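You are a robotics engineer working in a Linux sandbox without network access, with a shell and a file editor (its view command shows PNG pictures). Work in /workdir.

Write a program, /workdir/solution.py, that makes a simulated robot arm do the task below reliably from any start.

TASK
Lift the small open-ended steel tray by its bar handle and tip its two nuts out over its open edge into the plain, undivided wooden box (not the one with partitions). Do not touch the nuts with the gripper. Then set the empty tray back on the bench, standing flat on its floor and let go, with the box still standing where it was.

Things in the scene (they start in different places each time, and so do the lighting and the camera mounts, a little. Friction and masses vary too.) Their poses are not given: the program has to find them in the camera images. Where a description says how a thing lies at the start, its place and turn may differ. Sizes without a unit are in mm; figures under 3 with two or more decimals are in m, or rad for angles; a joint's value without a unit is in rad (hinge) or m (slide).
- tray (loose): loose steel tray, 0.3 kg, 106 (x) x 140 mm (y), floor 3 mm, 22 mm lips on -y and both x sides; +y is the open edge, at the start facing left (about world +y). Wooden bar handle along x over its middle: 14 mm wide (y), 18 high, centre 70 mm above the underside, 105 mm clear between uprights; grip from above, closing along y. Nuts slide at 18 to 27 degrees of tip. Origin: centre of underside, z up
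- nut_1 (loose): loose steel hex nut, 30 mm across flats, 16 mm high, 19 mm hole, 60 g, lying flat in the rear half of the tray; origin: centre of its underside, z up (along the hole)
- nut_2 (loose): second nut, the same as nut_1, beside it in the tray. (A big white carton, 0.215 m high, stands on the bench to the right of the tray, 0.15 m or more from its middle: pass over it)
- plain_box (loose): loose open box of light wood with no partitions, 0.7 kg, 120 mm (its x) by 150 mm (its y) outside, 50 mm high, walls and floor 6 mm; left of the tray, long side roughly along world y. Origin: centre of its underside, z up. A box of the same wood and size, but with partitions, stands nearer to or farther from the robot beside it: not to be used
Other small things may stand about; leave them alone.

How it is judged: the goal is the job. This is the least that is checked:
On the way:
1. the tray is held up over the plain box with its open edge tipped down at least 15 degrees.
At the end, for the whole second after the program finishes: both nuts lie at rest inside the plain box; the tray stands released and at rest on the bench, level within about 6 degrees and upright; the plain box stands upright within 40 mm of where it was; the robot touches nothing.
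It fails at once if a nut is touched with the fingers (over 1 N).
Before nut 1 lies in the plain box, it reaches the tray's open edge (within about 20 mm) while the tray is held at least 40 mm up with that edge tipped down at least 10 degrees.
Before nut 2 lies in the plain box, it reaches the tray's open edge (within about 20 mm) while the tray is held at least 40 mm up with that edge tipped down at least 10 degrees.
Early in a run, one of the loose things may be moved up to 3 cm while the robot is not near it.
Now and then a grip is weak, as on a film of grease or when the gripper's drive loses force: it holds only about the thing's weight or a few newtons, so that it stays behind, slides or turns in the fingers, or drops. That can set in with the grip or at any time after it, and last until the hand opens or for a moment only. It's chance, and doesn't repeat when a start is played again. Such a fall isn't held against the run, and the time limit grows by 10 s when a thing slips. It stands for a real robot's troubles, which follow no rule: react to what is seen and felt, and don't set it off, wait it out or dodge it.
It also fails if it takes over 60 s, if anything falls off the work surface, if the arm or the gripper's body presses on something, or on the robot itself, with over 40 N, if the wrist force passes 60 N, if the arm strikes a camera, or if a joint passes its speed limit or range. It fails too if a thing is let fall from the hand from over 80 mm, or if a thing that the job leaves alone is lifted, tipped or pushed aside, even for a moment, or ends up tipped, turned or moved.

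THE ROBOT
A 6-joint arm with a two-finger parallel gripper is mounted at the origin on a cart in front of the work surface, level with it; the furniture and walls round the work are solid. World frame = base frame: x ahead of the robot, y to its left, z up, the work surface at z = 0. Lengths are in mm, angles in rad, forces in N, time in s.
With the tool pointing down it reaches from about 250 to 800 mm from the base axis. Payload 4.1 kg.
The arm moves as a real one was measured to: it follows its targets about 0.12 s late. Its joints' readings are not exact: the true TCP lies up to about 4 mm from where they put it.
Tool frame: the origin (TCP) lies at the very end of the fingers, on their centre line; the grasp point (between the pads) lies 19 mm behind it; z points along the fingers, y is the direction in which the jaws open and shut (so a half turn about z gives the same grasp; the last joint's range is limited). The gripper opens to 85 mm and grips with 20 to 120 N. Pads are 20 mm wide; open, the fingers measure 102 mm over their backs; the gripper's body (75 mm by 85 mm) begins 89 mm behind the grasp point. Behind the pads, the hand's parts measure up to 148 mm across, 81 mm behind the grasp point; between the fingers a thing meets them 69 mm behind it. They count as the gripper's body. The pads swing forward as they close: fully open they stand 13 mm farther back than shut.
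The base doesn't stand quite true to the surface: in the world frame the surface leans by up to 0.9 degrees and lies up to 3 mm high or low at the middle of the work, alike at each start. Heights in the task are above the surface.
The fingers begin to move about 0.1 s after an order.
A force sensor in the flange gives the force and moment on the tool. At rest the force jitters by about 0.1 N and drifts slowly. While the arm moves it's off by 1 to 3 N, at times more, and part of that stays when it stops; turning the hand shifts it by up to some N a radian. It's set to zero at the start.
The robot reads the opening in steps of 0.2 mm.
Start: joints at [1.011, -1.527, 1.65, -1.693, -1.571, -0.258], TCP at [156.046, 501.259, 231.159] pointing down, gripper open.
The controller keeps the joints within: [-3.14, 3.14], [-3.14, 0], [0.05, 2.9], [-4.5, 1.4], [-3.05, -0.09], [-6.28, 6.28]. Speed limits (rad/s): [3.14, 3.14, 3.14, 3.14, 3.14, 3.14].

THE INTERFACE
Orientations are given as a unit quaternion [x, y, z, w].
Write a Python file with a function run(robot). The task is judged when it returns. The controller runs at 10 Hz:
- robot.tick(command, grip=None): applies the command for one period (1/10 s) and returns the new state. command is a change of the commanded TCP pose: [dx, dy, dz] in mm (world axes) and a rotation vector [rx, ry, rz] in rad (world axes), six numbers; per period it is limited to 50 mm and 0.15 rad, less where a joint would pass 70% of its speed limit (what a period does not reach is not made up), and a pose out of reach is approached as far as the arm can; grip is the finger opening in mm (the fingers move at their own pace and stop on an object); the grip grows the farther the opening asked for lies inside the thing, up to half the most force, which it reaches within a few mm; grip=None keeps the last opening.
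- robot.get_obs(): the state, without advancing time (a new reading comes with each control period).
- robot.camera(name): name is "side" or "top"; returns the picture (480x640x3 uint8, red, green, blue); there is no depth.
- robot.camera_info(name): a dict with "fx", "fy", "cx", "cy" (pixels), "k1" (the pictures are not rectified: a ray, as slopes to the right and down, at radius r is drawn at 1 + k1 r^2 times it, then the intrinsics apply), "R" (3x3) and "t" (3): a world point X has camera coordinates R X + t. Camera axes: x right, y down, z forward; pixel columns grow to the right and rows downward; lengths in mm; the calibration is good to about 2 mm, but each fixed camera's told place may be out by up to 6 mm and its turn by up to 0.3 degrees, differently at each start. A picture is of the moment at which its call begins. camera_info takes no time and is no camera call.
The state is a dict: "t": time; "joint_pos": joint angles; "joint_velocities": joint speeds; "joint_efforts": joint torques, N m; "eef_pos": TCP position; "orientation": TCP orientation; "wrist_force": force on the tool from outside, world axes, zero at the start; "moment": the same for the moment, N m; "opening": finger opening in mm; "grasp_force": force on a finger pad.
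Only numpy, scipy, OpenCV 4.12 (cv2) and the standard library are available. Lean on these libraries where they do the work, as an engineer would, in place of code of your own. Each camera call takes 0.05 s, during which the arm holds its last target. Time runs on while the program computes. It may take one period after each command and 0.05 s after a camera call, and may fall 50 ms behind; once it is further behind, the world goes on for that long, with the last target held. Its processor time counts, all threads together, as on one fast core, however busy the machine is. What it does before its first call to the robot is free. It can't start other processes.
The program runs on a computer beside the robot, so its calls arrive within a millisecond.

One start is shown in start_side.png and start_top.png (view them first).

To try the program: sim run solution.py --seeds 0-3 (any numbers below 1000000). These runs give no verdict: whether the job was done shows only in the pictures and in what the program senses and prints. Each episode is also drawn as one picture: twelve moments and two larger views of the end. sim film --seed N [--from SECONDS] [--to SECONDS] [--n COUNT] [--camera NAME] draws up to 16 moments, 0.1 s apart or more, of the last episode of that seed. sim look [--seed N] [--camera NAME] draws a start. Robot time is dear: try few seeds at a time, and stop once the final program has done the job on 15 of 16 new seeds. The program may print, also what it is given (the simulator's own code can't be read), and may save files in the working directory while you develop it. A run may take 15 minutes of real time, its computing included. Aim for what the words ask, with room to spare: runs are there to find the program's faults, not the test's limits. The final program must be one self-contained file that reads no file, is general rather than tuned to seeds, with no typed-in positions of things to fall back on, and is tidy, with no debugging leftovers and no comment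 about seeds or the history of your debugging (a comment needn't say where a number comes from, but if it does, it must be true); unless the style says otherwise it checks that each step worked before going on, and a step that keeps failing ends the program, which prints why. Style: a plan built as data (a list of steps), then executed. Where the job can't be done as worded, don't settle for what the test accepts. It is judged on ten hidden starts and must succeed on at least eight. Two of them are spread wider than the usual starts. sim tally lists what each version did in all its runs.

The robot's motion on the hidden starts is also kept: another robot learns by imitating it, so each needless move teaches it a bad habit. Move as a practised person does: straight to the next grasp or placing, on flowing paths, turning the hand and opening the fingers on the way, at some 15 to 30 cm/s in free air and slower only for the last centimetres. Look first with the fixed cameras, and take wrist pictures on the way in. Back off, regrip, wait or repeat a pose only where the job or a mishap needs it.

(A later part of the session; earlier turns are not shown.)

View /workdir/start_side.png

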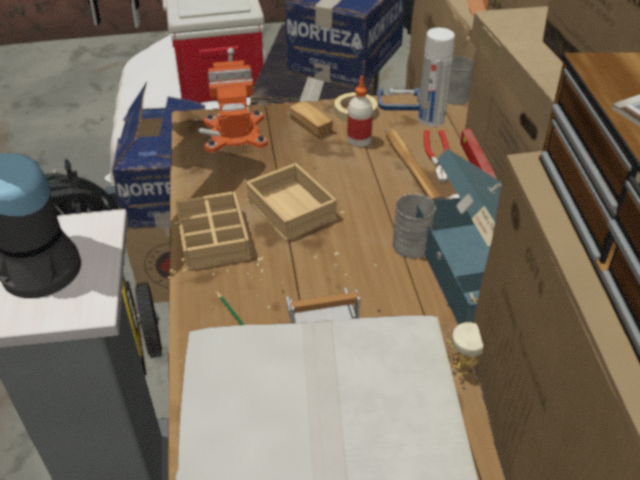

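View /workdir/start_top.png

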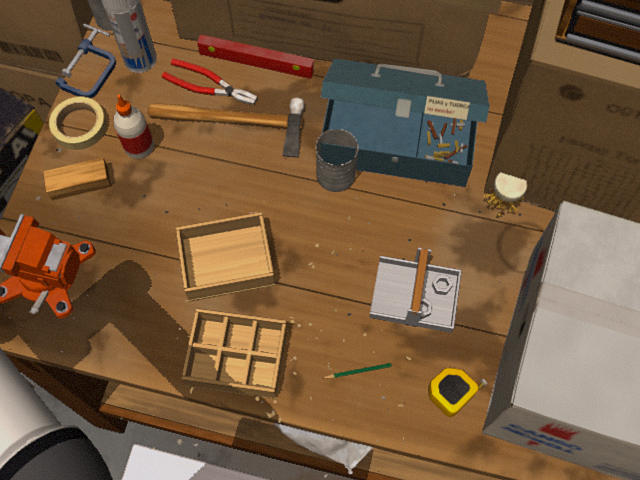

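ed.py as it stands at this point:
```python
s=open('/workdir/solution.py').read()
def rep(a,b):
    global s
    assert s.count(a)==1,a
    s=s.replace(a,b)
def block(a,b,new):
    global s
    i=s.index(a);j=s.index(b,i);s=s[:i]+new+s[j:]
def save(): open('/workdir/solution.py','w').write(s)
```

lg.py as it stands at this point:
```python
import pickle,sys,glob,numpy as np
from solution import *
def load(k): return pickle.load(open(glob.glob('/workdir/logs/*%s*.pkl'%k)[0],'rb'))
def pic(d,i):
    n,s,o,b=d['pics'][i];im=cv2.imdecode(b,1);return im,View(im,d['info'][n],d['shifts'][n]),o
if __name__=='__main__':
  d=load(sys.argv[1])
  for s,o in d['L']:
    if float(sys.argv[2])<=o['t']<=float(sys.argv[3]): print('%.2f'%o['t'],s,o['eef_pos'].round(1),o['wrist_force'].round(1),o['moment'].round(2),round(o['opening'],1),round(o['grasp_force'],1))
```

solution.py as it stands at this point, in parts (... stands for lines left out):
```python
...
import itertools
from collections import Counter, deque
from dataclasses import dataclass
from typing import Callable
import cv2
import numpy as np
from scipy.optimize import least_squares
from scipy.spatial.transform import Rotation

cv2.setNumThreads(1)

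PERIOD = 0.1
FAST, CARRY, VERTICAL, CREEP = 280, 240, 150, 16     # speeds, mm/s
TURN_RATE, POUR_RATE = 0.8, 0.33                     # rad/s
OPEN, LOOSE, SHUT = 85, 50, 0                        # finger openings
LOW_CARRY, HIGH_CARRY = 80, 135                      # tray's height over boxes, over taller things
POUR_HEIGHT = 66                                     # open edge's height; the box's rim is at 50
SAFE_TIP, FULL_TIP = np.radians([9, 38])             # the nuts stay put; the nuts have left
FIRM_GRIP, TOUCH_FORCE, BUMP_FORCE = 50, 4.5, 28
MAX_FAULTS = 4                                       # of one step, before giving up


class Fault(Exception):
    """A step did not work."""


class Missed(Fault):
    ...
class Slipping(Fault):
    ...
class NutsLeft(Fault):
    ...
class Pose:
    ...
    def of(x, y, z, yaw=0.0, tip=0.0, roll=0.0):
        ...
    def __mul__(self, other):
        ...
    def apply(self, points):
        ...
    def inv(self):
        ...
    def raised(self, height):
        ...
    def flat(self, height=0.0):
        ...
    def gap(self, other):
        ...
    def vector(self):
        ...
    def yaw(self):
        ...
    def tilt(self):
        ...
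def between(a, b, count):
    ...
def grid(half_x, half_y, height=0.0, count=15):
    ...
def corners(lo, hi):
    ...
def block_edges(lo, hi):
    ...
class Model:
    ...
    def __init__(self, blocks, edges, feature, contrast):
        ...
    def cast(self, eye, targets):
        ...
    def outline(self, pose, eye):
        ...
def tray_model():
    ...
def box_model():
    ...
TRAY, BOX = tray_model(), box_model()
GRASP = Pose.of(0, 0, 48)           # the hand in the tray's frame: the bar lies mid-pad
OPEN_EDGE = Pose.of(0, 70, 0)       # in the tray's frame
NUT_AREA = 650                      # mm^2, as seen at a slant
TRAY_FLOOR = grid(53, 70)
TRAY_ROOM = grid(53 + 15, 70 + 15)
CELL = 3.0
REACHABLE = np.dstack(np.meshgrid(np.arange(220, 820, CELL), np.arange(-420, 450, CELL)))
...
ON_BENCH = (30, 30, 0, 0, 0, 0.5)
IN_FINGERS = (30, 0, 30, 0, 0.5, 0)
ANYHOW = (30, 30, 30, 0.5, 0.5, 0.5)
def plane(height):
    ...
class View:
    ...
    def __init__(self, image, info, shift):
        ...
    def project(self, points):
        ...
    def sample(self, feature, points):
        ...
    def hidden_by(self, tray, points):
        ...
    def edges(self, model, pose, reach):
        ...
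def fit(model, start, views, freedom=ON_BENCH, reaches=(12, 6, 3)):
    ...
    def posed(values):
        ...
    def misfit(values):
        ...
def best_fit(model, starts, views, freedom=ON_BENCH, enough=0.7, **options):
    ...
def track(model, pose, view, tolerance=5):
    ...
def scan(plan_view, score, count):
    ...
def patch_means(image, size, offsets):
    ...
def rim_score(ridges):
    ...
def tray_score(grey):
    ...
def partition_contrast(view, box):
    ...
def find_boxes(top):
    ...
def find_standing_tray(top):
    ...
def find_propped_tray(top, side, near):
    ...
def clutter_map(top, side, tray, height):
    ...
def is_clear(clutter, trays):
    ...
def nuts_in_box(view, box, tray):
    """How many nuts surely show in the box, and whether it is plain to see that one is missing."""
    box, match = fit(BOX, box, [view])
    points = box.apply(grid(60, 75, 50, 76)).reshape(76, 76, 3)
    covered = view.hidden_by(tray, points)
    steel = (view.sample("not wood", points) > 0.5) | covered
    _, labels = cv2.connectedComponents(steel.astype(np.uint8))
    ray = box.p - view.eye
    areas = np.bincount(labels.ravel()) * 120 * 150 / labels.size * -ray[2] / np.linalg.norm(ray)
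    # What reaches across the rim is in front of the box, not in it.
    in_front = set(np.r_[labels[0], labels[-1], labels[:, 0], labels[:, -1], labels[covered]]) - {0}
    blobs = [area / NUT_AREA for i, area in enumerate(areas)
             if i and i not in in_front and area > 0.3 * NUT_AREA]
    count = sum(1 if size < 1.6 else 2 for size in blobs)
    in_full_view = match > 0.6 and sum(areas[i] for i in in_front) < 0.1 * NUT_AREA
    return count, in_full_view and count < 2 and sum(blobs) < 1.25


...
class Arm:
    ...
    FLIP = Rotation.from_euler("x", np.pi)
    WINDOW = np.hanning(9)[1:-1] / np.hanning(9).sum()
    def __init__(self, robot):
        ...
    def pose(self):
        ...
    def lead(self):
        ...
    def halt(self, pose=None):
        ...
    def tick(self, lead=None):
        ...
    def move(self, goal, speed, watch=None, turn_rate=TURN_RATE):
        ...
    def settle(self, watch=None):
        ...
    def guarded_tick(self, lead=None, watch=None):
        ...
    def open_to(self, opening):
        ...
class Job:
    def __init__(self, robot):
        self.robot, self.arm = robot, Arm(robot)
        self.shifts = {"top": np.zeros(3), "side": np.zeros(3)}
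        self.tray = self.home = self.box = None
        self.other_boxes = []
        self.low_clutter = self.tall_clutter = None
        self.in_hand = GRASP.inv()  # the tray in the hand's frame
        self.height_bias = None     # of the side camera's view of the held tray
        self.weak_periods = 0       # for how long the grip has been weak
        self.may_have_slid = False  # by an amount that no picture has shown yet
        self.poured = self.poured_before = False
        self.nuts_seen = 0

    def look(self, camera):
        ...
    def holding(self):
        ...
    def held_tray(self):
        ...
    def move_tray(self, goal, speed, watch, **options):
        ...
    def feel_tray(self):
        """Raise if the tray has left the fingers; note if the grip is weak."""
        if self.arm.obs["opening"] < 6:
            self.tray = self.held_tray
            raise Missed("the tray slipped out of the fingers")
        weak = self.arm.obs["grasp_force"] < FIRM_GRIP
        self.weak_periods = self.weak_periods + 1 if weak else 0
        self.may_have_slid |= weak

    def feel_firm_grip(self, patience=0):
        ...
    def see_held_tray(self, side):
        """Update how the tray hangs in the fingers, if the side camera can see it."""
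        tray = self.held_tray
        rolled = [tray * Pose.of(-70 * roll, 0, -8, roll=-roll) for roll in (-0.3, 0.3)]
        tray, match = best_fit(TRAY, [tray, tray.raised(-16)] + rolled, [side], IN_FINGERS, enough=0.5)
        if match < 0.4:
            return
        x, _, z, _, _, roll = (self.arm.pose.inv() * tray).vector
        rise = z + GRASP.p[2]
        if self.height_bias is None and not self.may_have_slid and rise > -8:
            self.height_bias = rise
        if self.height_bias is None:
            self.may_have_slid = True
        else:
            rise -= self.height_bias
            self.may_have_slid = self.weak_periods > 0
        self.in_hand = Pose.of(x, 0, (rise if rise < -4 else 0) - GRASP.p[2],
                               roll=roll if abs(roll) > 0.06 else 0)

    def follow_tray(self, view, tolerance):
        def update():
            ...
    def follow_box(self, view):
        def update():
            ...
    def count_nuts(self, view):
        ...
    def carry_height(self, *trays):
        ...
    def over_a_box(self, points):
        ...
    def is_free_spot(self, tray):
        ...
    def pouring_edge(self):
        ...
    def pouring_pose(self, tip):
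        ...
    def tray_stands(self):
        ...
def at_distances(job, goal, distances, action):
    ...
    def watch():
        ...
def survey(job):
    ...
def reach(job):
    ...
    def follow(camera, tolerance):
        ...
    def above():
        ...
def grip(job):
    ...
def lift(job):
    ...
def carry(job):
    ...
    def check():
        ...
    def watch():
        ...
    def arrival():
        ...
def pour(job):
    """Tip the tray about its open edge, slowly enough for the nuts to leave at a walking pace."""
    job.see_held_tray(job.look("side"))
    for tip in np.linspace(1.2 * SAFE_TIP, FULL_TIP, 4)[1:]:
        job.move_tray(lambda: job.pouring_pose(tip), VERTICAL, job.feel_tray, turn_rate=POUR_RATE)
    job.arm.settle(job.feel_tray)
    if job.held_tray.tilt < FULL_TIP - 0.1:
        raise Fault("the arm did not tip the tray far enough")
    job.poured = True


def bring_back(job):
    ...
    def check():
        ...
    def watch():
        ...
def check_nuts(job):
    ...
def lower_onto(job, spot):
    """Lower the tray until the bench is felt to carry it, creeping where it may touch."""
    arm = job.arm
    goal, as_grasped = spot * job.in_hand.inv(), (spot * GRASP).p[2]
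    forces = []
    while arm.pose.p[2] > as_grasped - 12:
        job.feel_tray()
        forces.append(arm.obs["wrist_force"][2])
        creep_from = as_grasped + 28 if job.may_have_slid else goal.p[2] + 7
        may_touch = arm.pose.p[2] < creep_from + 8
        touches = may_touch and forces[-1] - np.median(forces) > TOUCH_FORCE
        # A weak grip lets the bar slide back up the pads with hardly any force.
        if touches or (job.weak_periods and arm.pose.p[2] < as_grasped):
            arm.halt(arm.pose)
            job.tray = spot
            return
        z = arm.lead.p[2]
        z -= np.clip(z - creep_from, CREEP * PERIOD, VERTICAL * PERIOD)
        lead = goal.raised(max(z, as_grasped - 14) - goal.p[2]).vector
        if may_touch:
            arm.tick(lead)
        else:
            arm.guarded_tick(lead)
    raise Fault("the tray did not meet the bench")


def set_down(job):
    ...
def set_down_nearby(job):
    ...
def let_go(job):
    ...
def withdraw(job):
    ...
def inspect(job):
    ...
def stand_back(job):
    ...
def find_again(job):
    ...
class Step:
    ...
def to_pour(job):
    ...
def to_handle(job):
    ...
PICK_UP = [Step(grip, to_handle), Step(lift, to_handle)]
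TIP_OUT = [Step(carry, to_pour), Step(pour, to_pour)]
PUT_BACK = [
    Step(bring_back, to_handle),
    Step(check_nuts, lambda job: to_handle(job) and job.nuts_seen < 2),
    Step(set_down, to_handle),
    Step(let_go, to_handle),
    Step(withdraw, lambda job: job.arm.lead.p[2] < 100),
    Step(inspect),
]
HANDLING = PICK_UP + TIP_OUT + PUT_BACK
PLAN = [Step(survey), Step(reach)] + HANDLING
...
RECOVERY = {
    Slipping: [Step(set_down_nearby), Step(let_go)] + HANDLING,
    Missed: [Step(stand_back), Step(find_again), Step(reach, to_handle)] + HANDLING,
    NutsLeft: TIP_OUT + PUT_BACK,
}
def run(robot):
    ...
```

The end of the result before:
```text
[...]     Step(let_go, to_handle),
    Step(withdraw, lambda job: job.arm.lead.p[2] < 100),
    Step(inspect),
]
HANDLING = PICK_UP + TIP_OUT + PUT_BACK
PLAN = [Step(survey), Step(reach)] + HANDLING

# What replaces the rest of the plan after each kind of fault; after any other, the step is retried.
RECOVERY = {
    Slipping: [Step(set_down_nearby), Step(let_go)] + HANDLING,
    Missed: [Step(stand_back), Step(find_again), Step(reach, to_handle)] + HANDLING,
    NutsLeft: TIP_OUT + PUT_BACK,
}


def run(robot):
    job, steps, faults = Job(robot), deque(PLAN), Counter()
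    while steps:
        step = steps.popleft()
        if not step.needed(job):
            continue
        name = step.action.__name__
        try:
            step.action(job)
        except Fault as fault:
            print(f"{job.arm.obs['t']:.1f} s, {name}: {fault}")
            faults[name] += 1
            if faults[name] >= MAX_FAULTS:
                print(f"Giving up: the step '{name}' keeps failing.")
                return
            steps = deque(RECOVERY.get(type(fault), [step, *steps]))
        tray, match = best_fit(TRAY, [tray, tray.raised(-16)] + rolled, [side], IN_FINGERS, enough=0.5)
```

```bash
cd /workdir; python3 - <<'E'
from ed import *
rep('''        tray, match = best_fit(TRAY, [tray, tray.raised(-16)] + rolled, [side], IN_FINGERS, enough=0.5)
''','''        starts = [tray, tray.raised(-16)] + rolled
        tray, match = best_fit(TRAY, starts, [side], IN_FINGERS, enough=0.5)
''')
rep("slowly enough for the nuts to leave at a walking pace.","slowly, so that the nuts gather little speed.")
rep('''        rise = z + GRASP.p[2]
''','''        rise = z + GRASP.p[2]
        # The first sight of a tray that has not slid tells the camera's error in height.
''')
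save()
E
python3 mkdev.py; cat >> dev.py <<'E'
_full=FULL_TIP; FULL_TIP=0.25
class NutsLeft2(NutsLeft):
    def __init__(s,*a):
        global FULL_TIP; FULL_TIP=_full; super().__init__(*a)
RECOVERY[NutsLeft2]=RECOVERY[NutsLeft]; NutsLeft=NutsLeft2
E
sim run dev.py --seeds 29 | grep -v '   fit'; sim run solution.py --seeds 100-107
```

```text
seed 29: ran (15.2 s, 0.2 s of it while the program computed)
  peaks (forces smoothed over 0.04 s; joint_speed as a share of its limit): {'wrist_N': 27.79, 'joint_speed': 0.22}
  printed:
    5.3 s, lift: the grip has gone weak
    The tray is back, but only 0 of 2 nuts showed in the box: the view is not clear.
    survey@0.0 reach@0.0 grip@3.7 lift@4.9 set_down_nearby@5.3 let_go@5.8 grip@6.1 lift@7.1 carry@7.6 pour@8.8 bring_back@9.7 check_nuts@10.8 set_down@10.8 let_go@12.2 withdraw@12.5 inspect@13.0 end 13.725 bias 3.0663005263001963 inhand (-4 0 -48.0 | -0.0 -0.0 0.0)
    /workdir/logs/1799215023627776675.pkl
seed 29 drawn, picture: /workdir/pics/film_39_29.png
1 run
seed 100: ran (15.82 s, 0.22 s of it while the program computed)
  peaks (forces smoothed over 0.04 s; joint_speed as a share of its limit): {'wrist_N': 12.26, 'joint_speed': 0.29}
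  printed:
    Both nuts were seen in the box, and the tray is back on the bench.
seed 101: ran (14.21 s, 0.21 s of it while the program computed)
  peaks (forces smoothed over 0.04 s; joint_speed as a share of its limit): {'wrist_N': 9.49, 'joint_speed': 0.27}
  printed:
    Both nuts were seen in the box, and the tray is back on the bench.
seed 102: ran (15.39 s, 0.19 s of it while the program computed)
  peaks (forces smoothed over 0.04 s; joint_speed as a share of its limit): {'wrist_N': 11.51, 'joint_speed': 0.28}
  printed:
    Both nuts were seen in the box, and the tray is back on the bench.
seed 103: ran (14.28 s, 0.18 s of it while the program computed)
  peaks (forces smoothed over 0.04 s; joint_speed as a share of its limit): {'wrist_N': 12.52, 'joint_speed': 0.27}
  printed:
    Both nuts were seen in the box, and the tray is back on the bench.
seed 104: ran (15.07 s, 0.17 s of it while the program computed)
  peaks (forces smoothed over 0.04 s; joint_speed as a share of its limit): {'wrist_N': 25.22, 'joint_speed': 0.25}
  printed:
    Both nuts were seen in the box, and the tray is back on the bench.
seed 105: ran (15.67 s, 0.17 s of it while the program computed)
  peaks (forces smoothed over 0.04 s; joint_speed as a share of its limit): {'wrist_N': 11.01, 'joint_speed': 0.26}
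  printed:
    Both nuts were seen in the box, and the tray is back on the bench.
seed 106: ran (15.22 s, 0.23 s of it while the program computed)
  peaks (forces smoothed over 0.04 s; joint_speed as a share of its limit): {'wrist_N': 33.5, 'joint_speed': 0.27}
  printed:
    Both nuts were seen in the box, and the tray is back on the bench.
seed 107: ran (14.77 s, 0.17 s of it while the program computed)
  peaks (forces smoothed over 0.04 s; joint_speed as a share of its limit): {'wrist_N': 12.22, 'joint_speed': 0.26}
  printed:
    Both nuts were seen in the box, and the tray is back on the bench.
seed 100 drawn, picture: /workdir/pics/film_47_100.png
seed 101 drawn, picture: /workdir/pics/film_47_101.png
seed 102 drawn, picture: /workdir/pics/film_47_102.png
seed 103 drawn, picture: /workdir/pics/film_47_103.png
seed 104 drawn, picture: /workdir/pics/film_47_104.png
seed 105 drawn, picture: /workdir/pics/film_47_105.png
seed 106 drawn, picture: /workdir/pics/film_47_106.png
seed 107 drawn, picture: /workdir/pics/film_47_107.png
8 run
```

```bash
cd /workdir; python3 lg.py 627776675 4.4 7.3; python3 lg.py 627776675 11.5 12.5; python3 - <<'E'
from lg import *
d=load('627776675');r=[]
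for i,p in enumerate(d['pics']):
    if p[1] in('check_nuts','inspect') and p[0]=='top':
        im,v,o=pic(d,i);r.append(im[...,::-1]);print(fit(BOX,Pose.of(*d['box']),[v])[1])
a=[cv2.imread('/workdir/pics/film_47_%d.png'%s)[675:,:] for s in range(100,108)]
cv2.imwrite('o.png',np.hstack(r[:2]))
cv2.imwrite('o2.png',cv2.resize(np.vstack([np.hstack(a[k:k+2]) for k in (0,2,4,6)]),None,fx=.8,fy=.8,interpolation=cv2.INTER_AREA))
E
python3 mkdev.py; sim run dev.py --seeds 106 | grep -v survey.side
```

View /workdir/o.png

View /workdir/o2.png

```text
4.42 grip [ 579.7 -149.2   48.8] [ 0.3 -4.5 -0.1] [ 0.02 -0.01 -0.08] 71.6 0.0
4.53 grip [ 579.7 -149.2   48.1] [-0.  -4.2 -0. ] [ 0.02 -0.01 -0.08] 56.5 0.0
4.62 grip [ 579.8 -149.2   48. ] [ 0.3 -4.8  0.1] [ 0.03  0.   -0.09] 41.6 0.0
4.72 grip [ 579.8 -149.2   48. ] [ 0.1 -4.7  0.2] [ 0.02 -0.   -0.08] 26.6 0.0
4.83 grip [ 579.9 -149.3   48.2] [-3.1 -3.   7. ] [ 0.3   0.87 -0.1 ] 12.1 42.8
4.92 grip [ 580.  -149.3   48.4] [-0.1 -4.6  4.1] [ 0.02  0.25 -0.12] 11.3 61.0
5.03 lift [ 580.  -149.3   48.4] [ 1.6 -5.   1. ] [-0.21 -0.2  -0.09] 11.3 60.6
5.12 lift [ 579.7 -149.2   48.8] [ 0.1 -5.3 -3.4] [-0.17 -0.04 -0.08] 11.3 60.1
5.22 lift [ 579.4 -149.    51.2] [ 1.2 -4.1 -4.9] [ 0.08  0.02 -0.08] 11.3 57.7
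5.33 lift [ 579.4 -149.    57. ] [-0.6 -4.5 -4.7] [ 0.08  0.   -0.08] 11.3 49.3
5.42 set_down_nearby [ 579.7 -149.1   64.4] [ 0.6 -4.  -2.8] [ 0.08  0.03 -0.09] 11.3 41.0
5.53 set_down_nearby [ 579.7 -149.1   66.5] [ 1.1 -5.  -3.8] [ 0.   -0.05 -0.08] 10.4 51.8
5.62 set_down_nearby [ 579.7 -149.1   66.5] [ 1.4 -4.7 -3.1] [ 0.16 -0.02 -0.09] 10.4 51.9
5.72 set_down_nearby [ 579.7 -149.1   66.1] [ 0.5 -4.6 -0.3] [ 0.22  0.05 -0.1 ] 10.4 52.0
5.83 set_down_nearby [ 580.  -149.1   65.6] [-1.4 -2.8  7.5] [ 0.63  0.49 -0.11] 10.4 53.0
5.92 let_go [ 580.2 -149.1   65.1] [ 0.3 -2.7  5. ] [ 0.48  0.03 -0.11] 10.4 53.3
6.03 let_go [ 579.9 -149.1   65.3] [ 0.7 -4.6 -0.1] [ 0.02  0.01 -0.08] 23.8 0.0
6.12 let_go [ 580.  -149.1   65.6] [ 0.6 -4.9  0.2] [ 0.03  0.01 -0.09] 38.7 0.0
6.22 grip [ 580.  -149.2   65.5] [ 0.6 -5.   0. ] [ 0.02  0.01 -0.1 ] 49.9 0.0
6.33 grip [ 580.  -149.2   65.1] [ 0.4 -4.8  0.4] [ 0.03 -0.   -0.09] 50.1 0.0
6.42 grip [ 580.  -149.2   63.7] [-0.4 -5.   0.3] [ 0.02 -0.   -0.08] 50.1 0.0
6.53 grip [ 580.  -149.2   60.9] [-0.2 -5.5  0.4] [ 0.04 -0.01 -0.1 ] 50.1 0.0
6.62 grip [ 579.9 -149.2   57.1] [ 0.6 -5.6 -0.3] [ 0.03  0.01 -0.1 ] 50.1 0.0
6.72 grip [ 579.8 -149.2   53.3] [ 0.7 -4.8  0.7] [ 0.04 -0.01 -0.1 ] 50.1 0.0
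6.83 grip [ 579.7 -149.2   50.3] [ 1.  -5.   0.2] [ 0.04 -0.   -0.1 ] 50.1 0.0
6.92 grip [ 579.7 -149.2   48.7] [ 0.4 -5.1  0.2] [ 0.03  0.01 -0.1 ] 36.7 0.0
7.03 grip [ 579.7 -149.2   48.1] [ 0.4 -5.4 -0.1] [ 0.03  0.01 -0.1 ] 21.5 0.0
7.12 grip [ 579.9 -149.2   48.3] [-0.8 -4.3  2.5] [ 0.19  0.18 -0.11] 11.3 61.0
7.22 lift [ 579.9 -149.2   48.3] [ 0.6 -5.3  0. ] [-0.02 -0.2  -0.09] 11.3 60.7
11.53 set_down [ 583.7 -148.7   84.8] [ 1.1 -6.2 -4.6] [ 0.06 -0.05 -0.1 ] 11.3 60.1
11.62 set_down [ 583.9 -148.9   72.6] [ 0.4 -4.2 -5.6] [ 0.07 -0.01 -0.08] 11.3 60.1
11.72 set_down [ 583.9 -148.9   63.1] [ 1.  -4.8 -3.3] [ 0.08 -0.03 -0.09] 11.3 60.1
11.82 set_down [ 583.9 -148.9   56.4] [ 0.1 -4.9 -4.8] [ 0.08 -0.02 -0.08] 11.3 60.1
11.93 set_down [ 583.9 -148.9   52.5] [ 0.6 -5.8 -4.2] [ 0.09 -0.01 -0.1 ] 11.3 60.1
12.03 set_down [ 584.  -148.9   50.1] [ 0.9 -4.9 -3.8] [ 0.07 -0.02 -0.09] 11.3 60.1
12.12 set_down [ 584.1 -148.9   48.4] [ 0.2 -3.5  0.1] [ 0.21  0.14 -0.11] 11.3 60.7
12.22 set_down [ 584.7 -149.3   48.1] [-6.  -1.6 23.6] [ 0.89  2.04 -0.11] 11.3 63.3
12.32 let_go [ 585.1 -149.5   48.2] [-4.8 -2.  19.8] [ 0.76  1.72 -0.11] 11.3 62.9
12.43 let_go [ 584.7 -149.3   47.9] [ 0.5 -5.3  0.2] [ 0.03  0.01 -0.09] 24.8 0.0
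0.7361111111111112
0.8055555555555556
0.8055555555555556
seed 106: ran (15.23 s, 0.23 s of it while the program computed)
  peaks (forces smoothed over 0.04 s; joint_speed as a share of its limit): {'wrist_N': 10.79, 'joint_speed': 0.27}
  printed:
       fit t=3.2 reach side TRAY (477 -175 0.0 | -4.5 -0.0 0.0) -> (476 -167 0.0 | -4.2 -0.0 0.0) q0.31 67ms
       fit t=6.1 carry side TRAY (488 -107 79.3 | -5.7 1.9 0.1) -> (489 -107 80.1 | -5.7 1.9 -0.6) q0.71 13ms
       fit t=6.2 carry side BOX (543 226 0.0 | -10.4 -0.0 0.0) -> (542 225 0.0 | -10.0 -0.0 0.0) q0.53 50ms
       fit t=7.0 pour side TRAY (518 78 79.6 | -9.1 7.0 0.1) -> (518 78 77.8 | -9.1 7.0 -0.8) q0.60 13ms
       fit t=10.5 bring_back side TRAY (506 7 95.1 | -7.7 0.4 0.1) -> (506 7 94.5 | -7.7 0.4 -1.0) q0.68 10ms
    Both nuts were seen in the box, and the tray is back on the bench.
    survey@0.0 reach@0.0 grip@3.6 lift@4.8 carry@5.3 pour@6.9 bring_back@9.1 check_nuts@10.9 set_down@10.9 let_go@12.2 withdraw@12.6 inspect@13.1 end 13.75 bias 0.7869996022105568 inhand (-0 0 -48.0 | -0.0 -0.0 0.0)
    /workdir/logs/1799215170065906517.pkl
seed 106 drawn, picture: /workdir/pics/film_48_106.png
1 run
```

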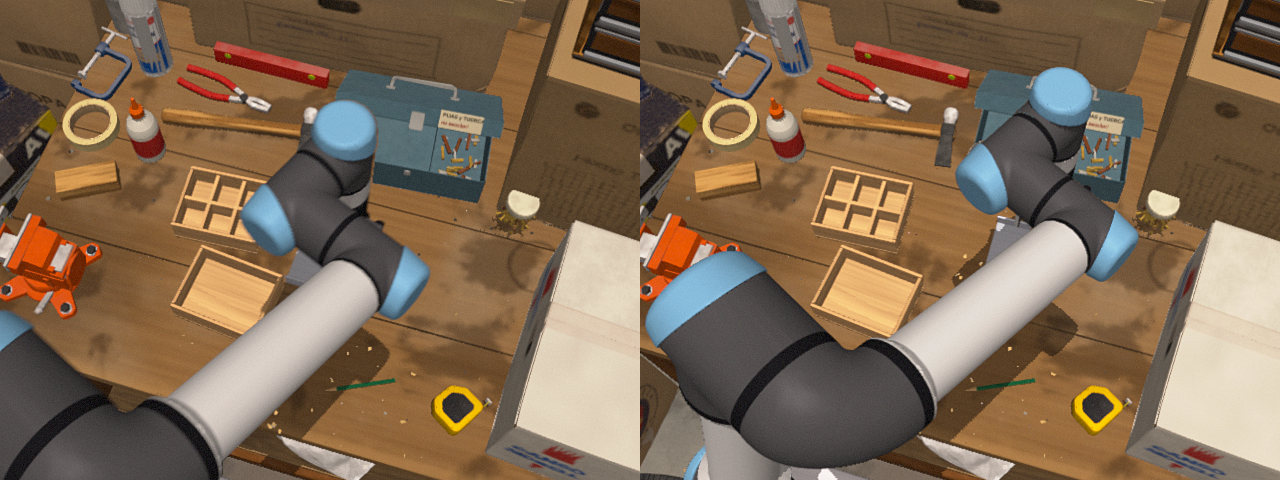

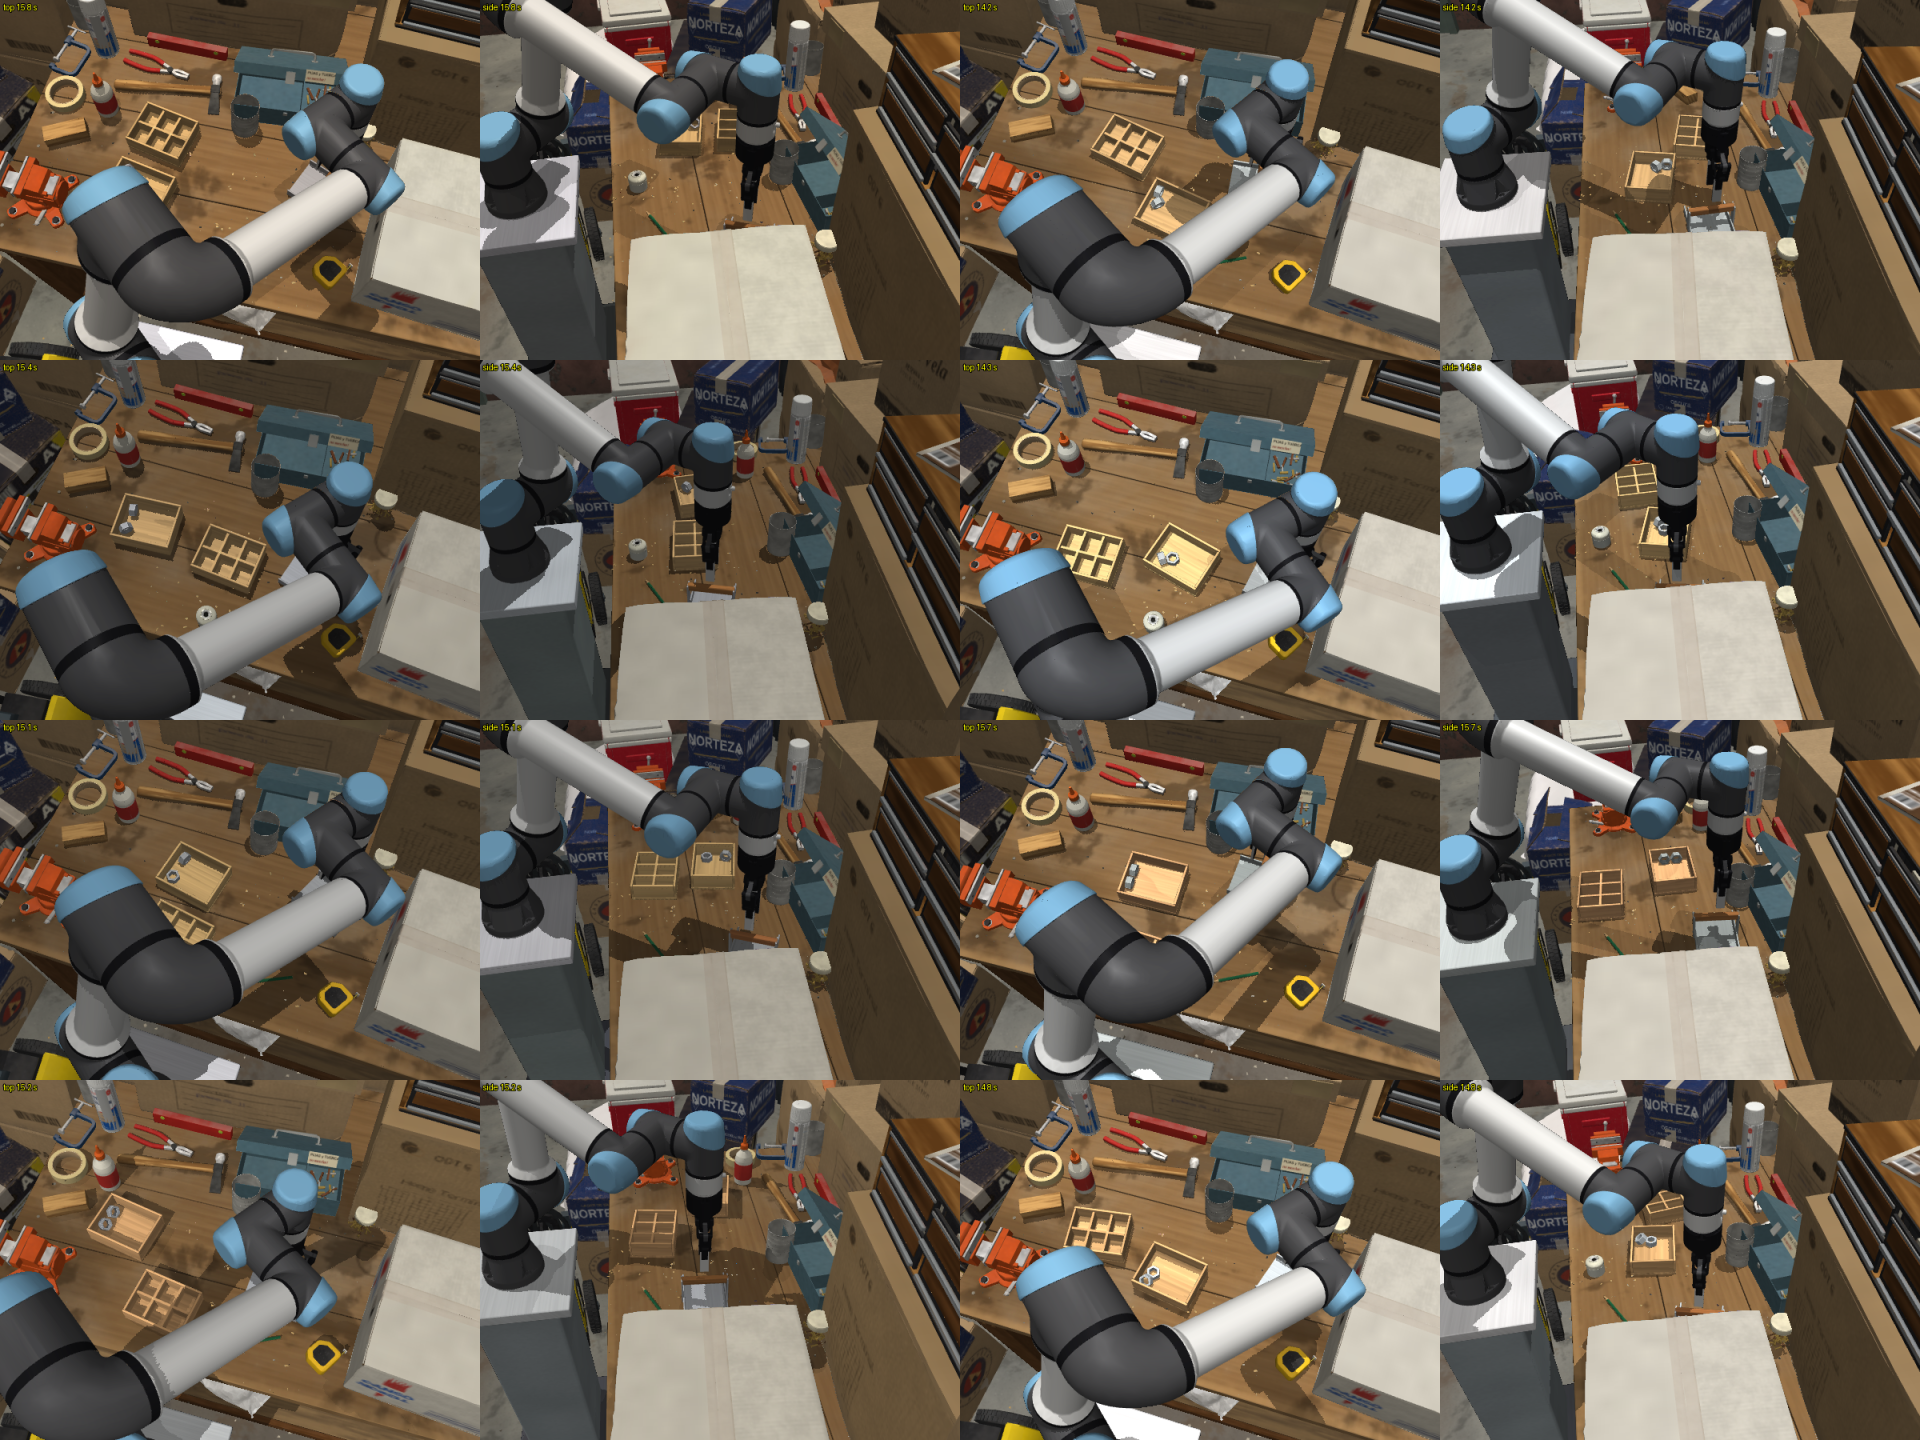

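```bash
cd /workdir; python3 - <<'E'
from ed import *
rep("280, 240, 150, 16 ","280, 240, 150, 12 ")
rep("FIRM_GRIP, TOUCH_FORCE, BUMP_FORCE = 50, 4.5, 28\n","""FIRM_GRIP = 50                                       # least pad force of a sound grip
GRIP_JUMP = 2                                        # change in it that tells of the bar sliding
TOUCH_FORCE, BUMP_FORCE = 3.5, 28                    # at the wrist
""")
rep("goal.p[2] + 7\n        may_touch = arm.pose.p[2] < creep_from + 8","goal.p[2] + 6\n        may_touch = arm.pose.p[2] < creep_from + 5")
rep('''        weak = self.arm.obs["grasp_force"] < FIRM_GRIP
        self.weak_periods = self.weak_periods + 1 if weak else 0
        self.may_have_slid |= weak
''','''        force = self.arm.obs["grasp_force"]
        self.weak_periods = self.weak_periods + 1 if force < FIRM_GRIP else 0
        self.may_have_slid |= force < FIRM_GRIP or abs(force - self.pad_force) > GRIP_JUMP
        self.pad_force = force
''')
rep("        self.weak_periods = 0 ","        self.pad_force = 0.0\n        self.weak_periods = 0 ")
rep("note if the grip is weak.","note if the grip is weak or has shifted.")
rep('''    in_full_view = match > 0.6 and sum(areas[i] for i in in_front) < 0.1 * NUT_AREA
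    return count, in_full_view and''','''    # The nuts come to rest in the half of the box that they slide towards.
    blocked = np.isin(labels, list(in_front))
    in_view = match > 0.6 and blocked.mean() < 0.2 and blocked[len(blocked) // 2:].mean() < 0.01
    return count, in_view and''')
save()
E
python3 mkdev.py; cat >> dev.py <<'E'
_full=FULL_TIP; FULL_TIP=0.25
class NutsLeft2(NutsLeft):
    def __init__(s,*a):
        global FULL_TIP; FULL_TIP=_full; super().__init__(*a)
RECOVERY[NutsLeft2]=RECOVERY[NutsLeft]; NutsLeft=NutsLeft2
E
sim run dev.py --seeds 29 | grep -v '   fit'; awk 'length>100' solution.py; python3 -m pyflakes solution.py; sim run solution.py --seeds 200-207 | grep -v drawn
```

```text
seed 29: ran (17.86 s, 0.26 s of it while the program computed)
  peaks (forces smoothed over 0.04 s; joint_speed as a share of its limit): {'wrist_N': 6.06, 'joint_speed': 0.28}
  printed:
    8.6 s, check_nuts: the box does not show both nuts
    Both nuts were seen in the box, and the tray is back on the bench.
    survey@0.0 reach@0.0 grip@3.7 lift@4.9 carry@5.4 pour@6.6 bring_back@7.5 check_nuts@8.6 carry@8.6 pour@9.8 bring_back@11.9 check_nuts@13.5 set_down@13.5 let_go@14.8 withdraw@15.1 inspect@15.6 end 16.3417 bias 2.9816109645807956 inhand (-4 0 -48.0 | -0.0 -0.0 0.0)
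    /workdir/logs/1799215243770399584.pkl
seed 29 drawn, picture: /workdir/pics/film_49_29.png
1 run
seed 200: ran (14.37 s, 0.17 s of it while the program computed)
  peaks (forces smoothed over 0.04 s; joint_speed as a share of its limit): {'wrist_N': 6.94, 'joint_speed': 0.31}
  printed:
    Both nuts were seen in the box, and the tray is back on the bench.
seed 201: ran (14.5 s, 0.2 s of it while the program computed)
  peaks (forces smoothed over 0.04 s; joint_speed as a share of its limit): {'wrist_N': 7.35, 'joint_speed': 0.27}
  printed:
    Both nuts were seen in the box, and the tray is back on the bench.
seed 202: ran (14.88 s, 0.18 s of it while the program computed)
  peaks (forces smoothed over 0.04 s; joint_speed as a share of its limit): {'wrist_N': 11.99, 'joint_speed': 0.32}
  printed:
    Both nuts were seen in the box, and the tray is back on the bench.
seed 203: ran (15.68 s, 0.23 s of it while the program computed)
  peaks (forces smoothed over 0.04 s; joint_speed as a share of its limit): {'wrist_N': 6.65, 'joint_speed': 0.27}
  printed:
    Both nuts were seen in the box, and the tray is back on the bench.
seed 204: ran (16.52 s, 0.23 s of it while the program computed)
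  peaks (forces smoothed over 0.04 s; joint_speed as a share of its limit): {'wrist_N': 5.29, 'joint_speed': 0.3}
  printed:
    Both nuts were seen in the box, and the tray is back on the bench.
seed 205: ran (15.81 s, 0.16 s of it while the program computed)
  peaks (forces smoothed over 0.04 s; joint_speed as a share of its limit): {'wrist_N': 16.48, 'joint_speed': 0.26}
  printed:
    Both nuts were seen in the box, and the tray is back on the bench.
seed 206: ran (13.73 s, 0.18 s of it while the program computed)
  peaks (forces smoothed over 0.04 s; joint_speed as a share of its limit): {'wrist_N': 5.76, 'joint_speed': 0.31}
  printed:
    Both nuts were seen in the box, and the tray is back on the bench.
seed 207: ran (14.86 s, 0.16 s of it while the program computed)
  peaks (forces smoothed over 0.04 s; joint_speed as a share of its limit): {'wrist_N': 6.83, 'joint_speed': 0.26}
  printed:
    Both nuts were seen in the box, and the tray is back on the bench.
8 run
```

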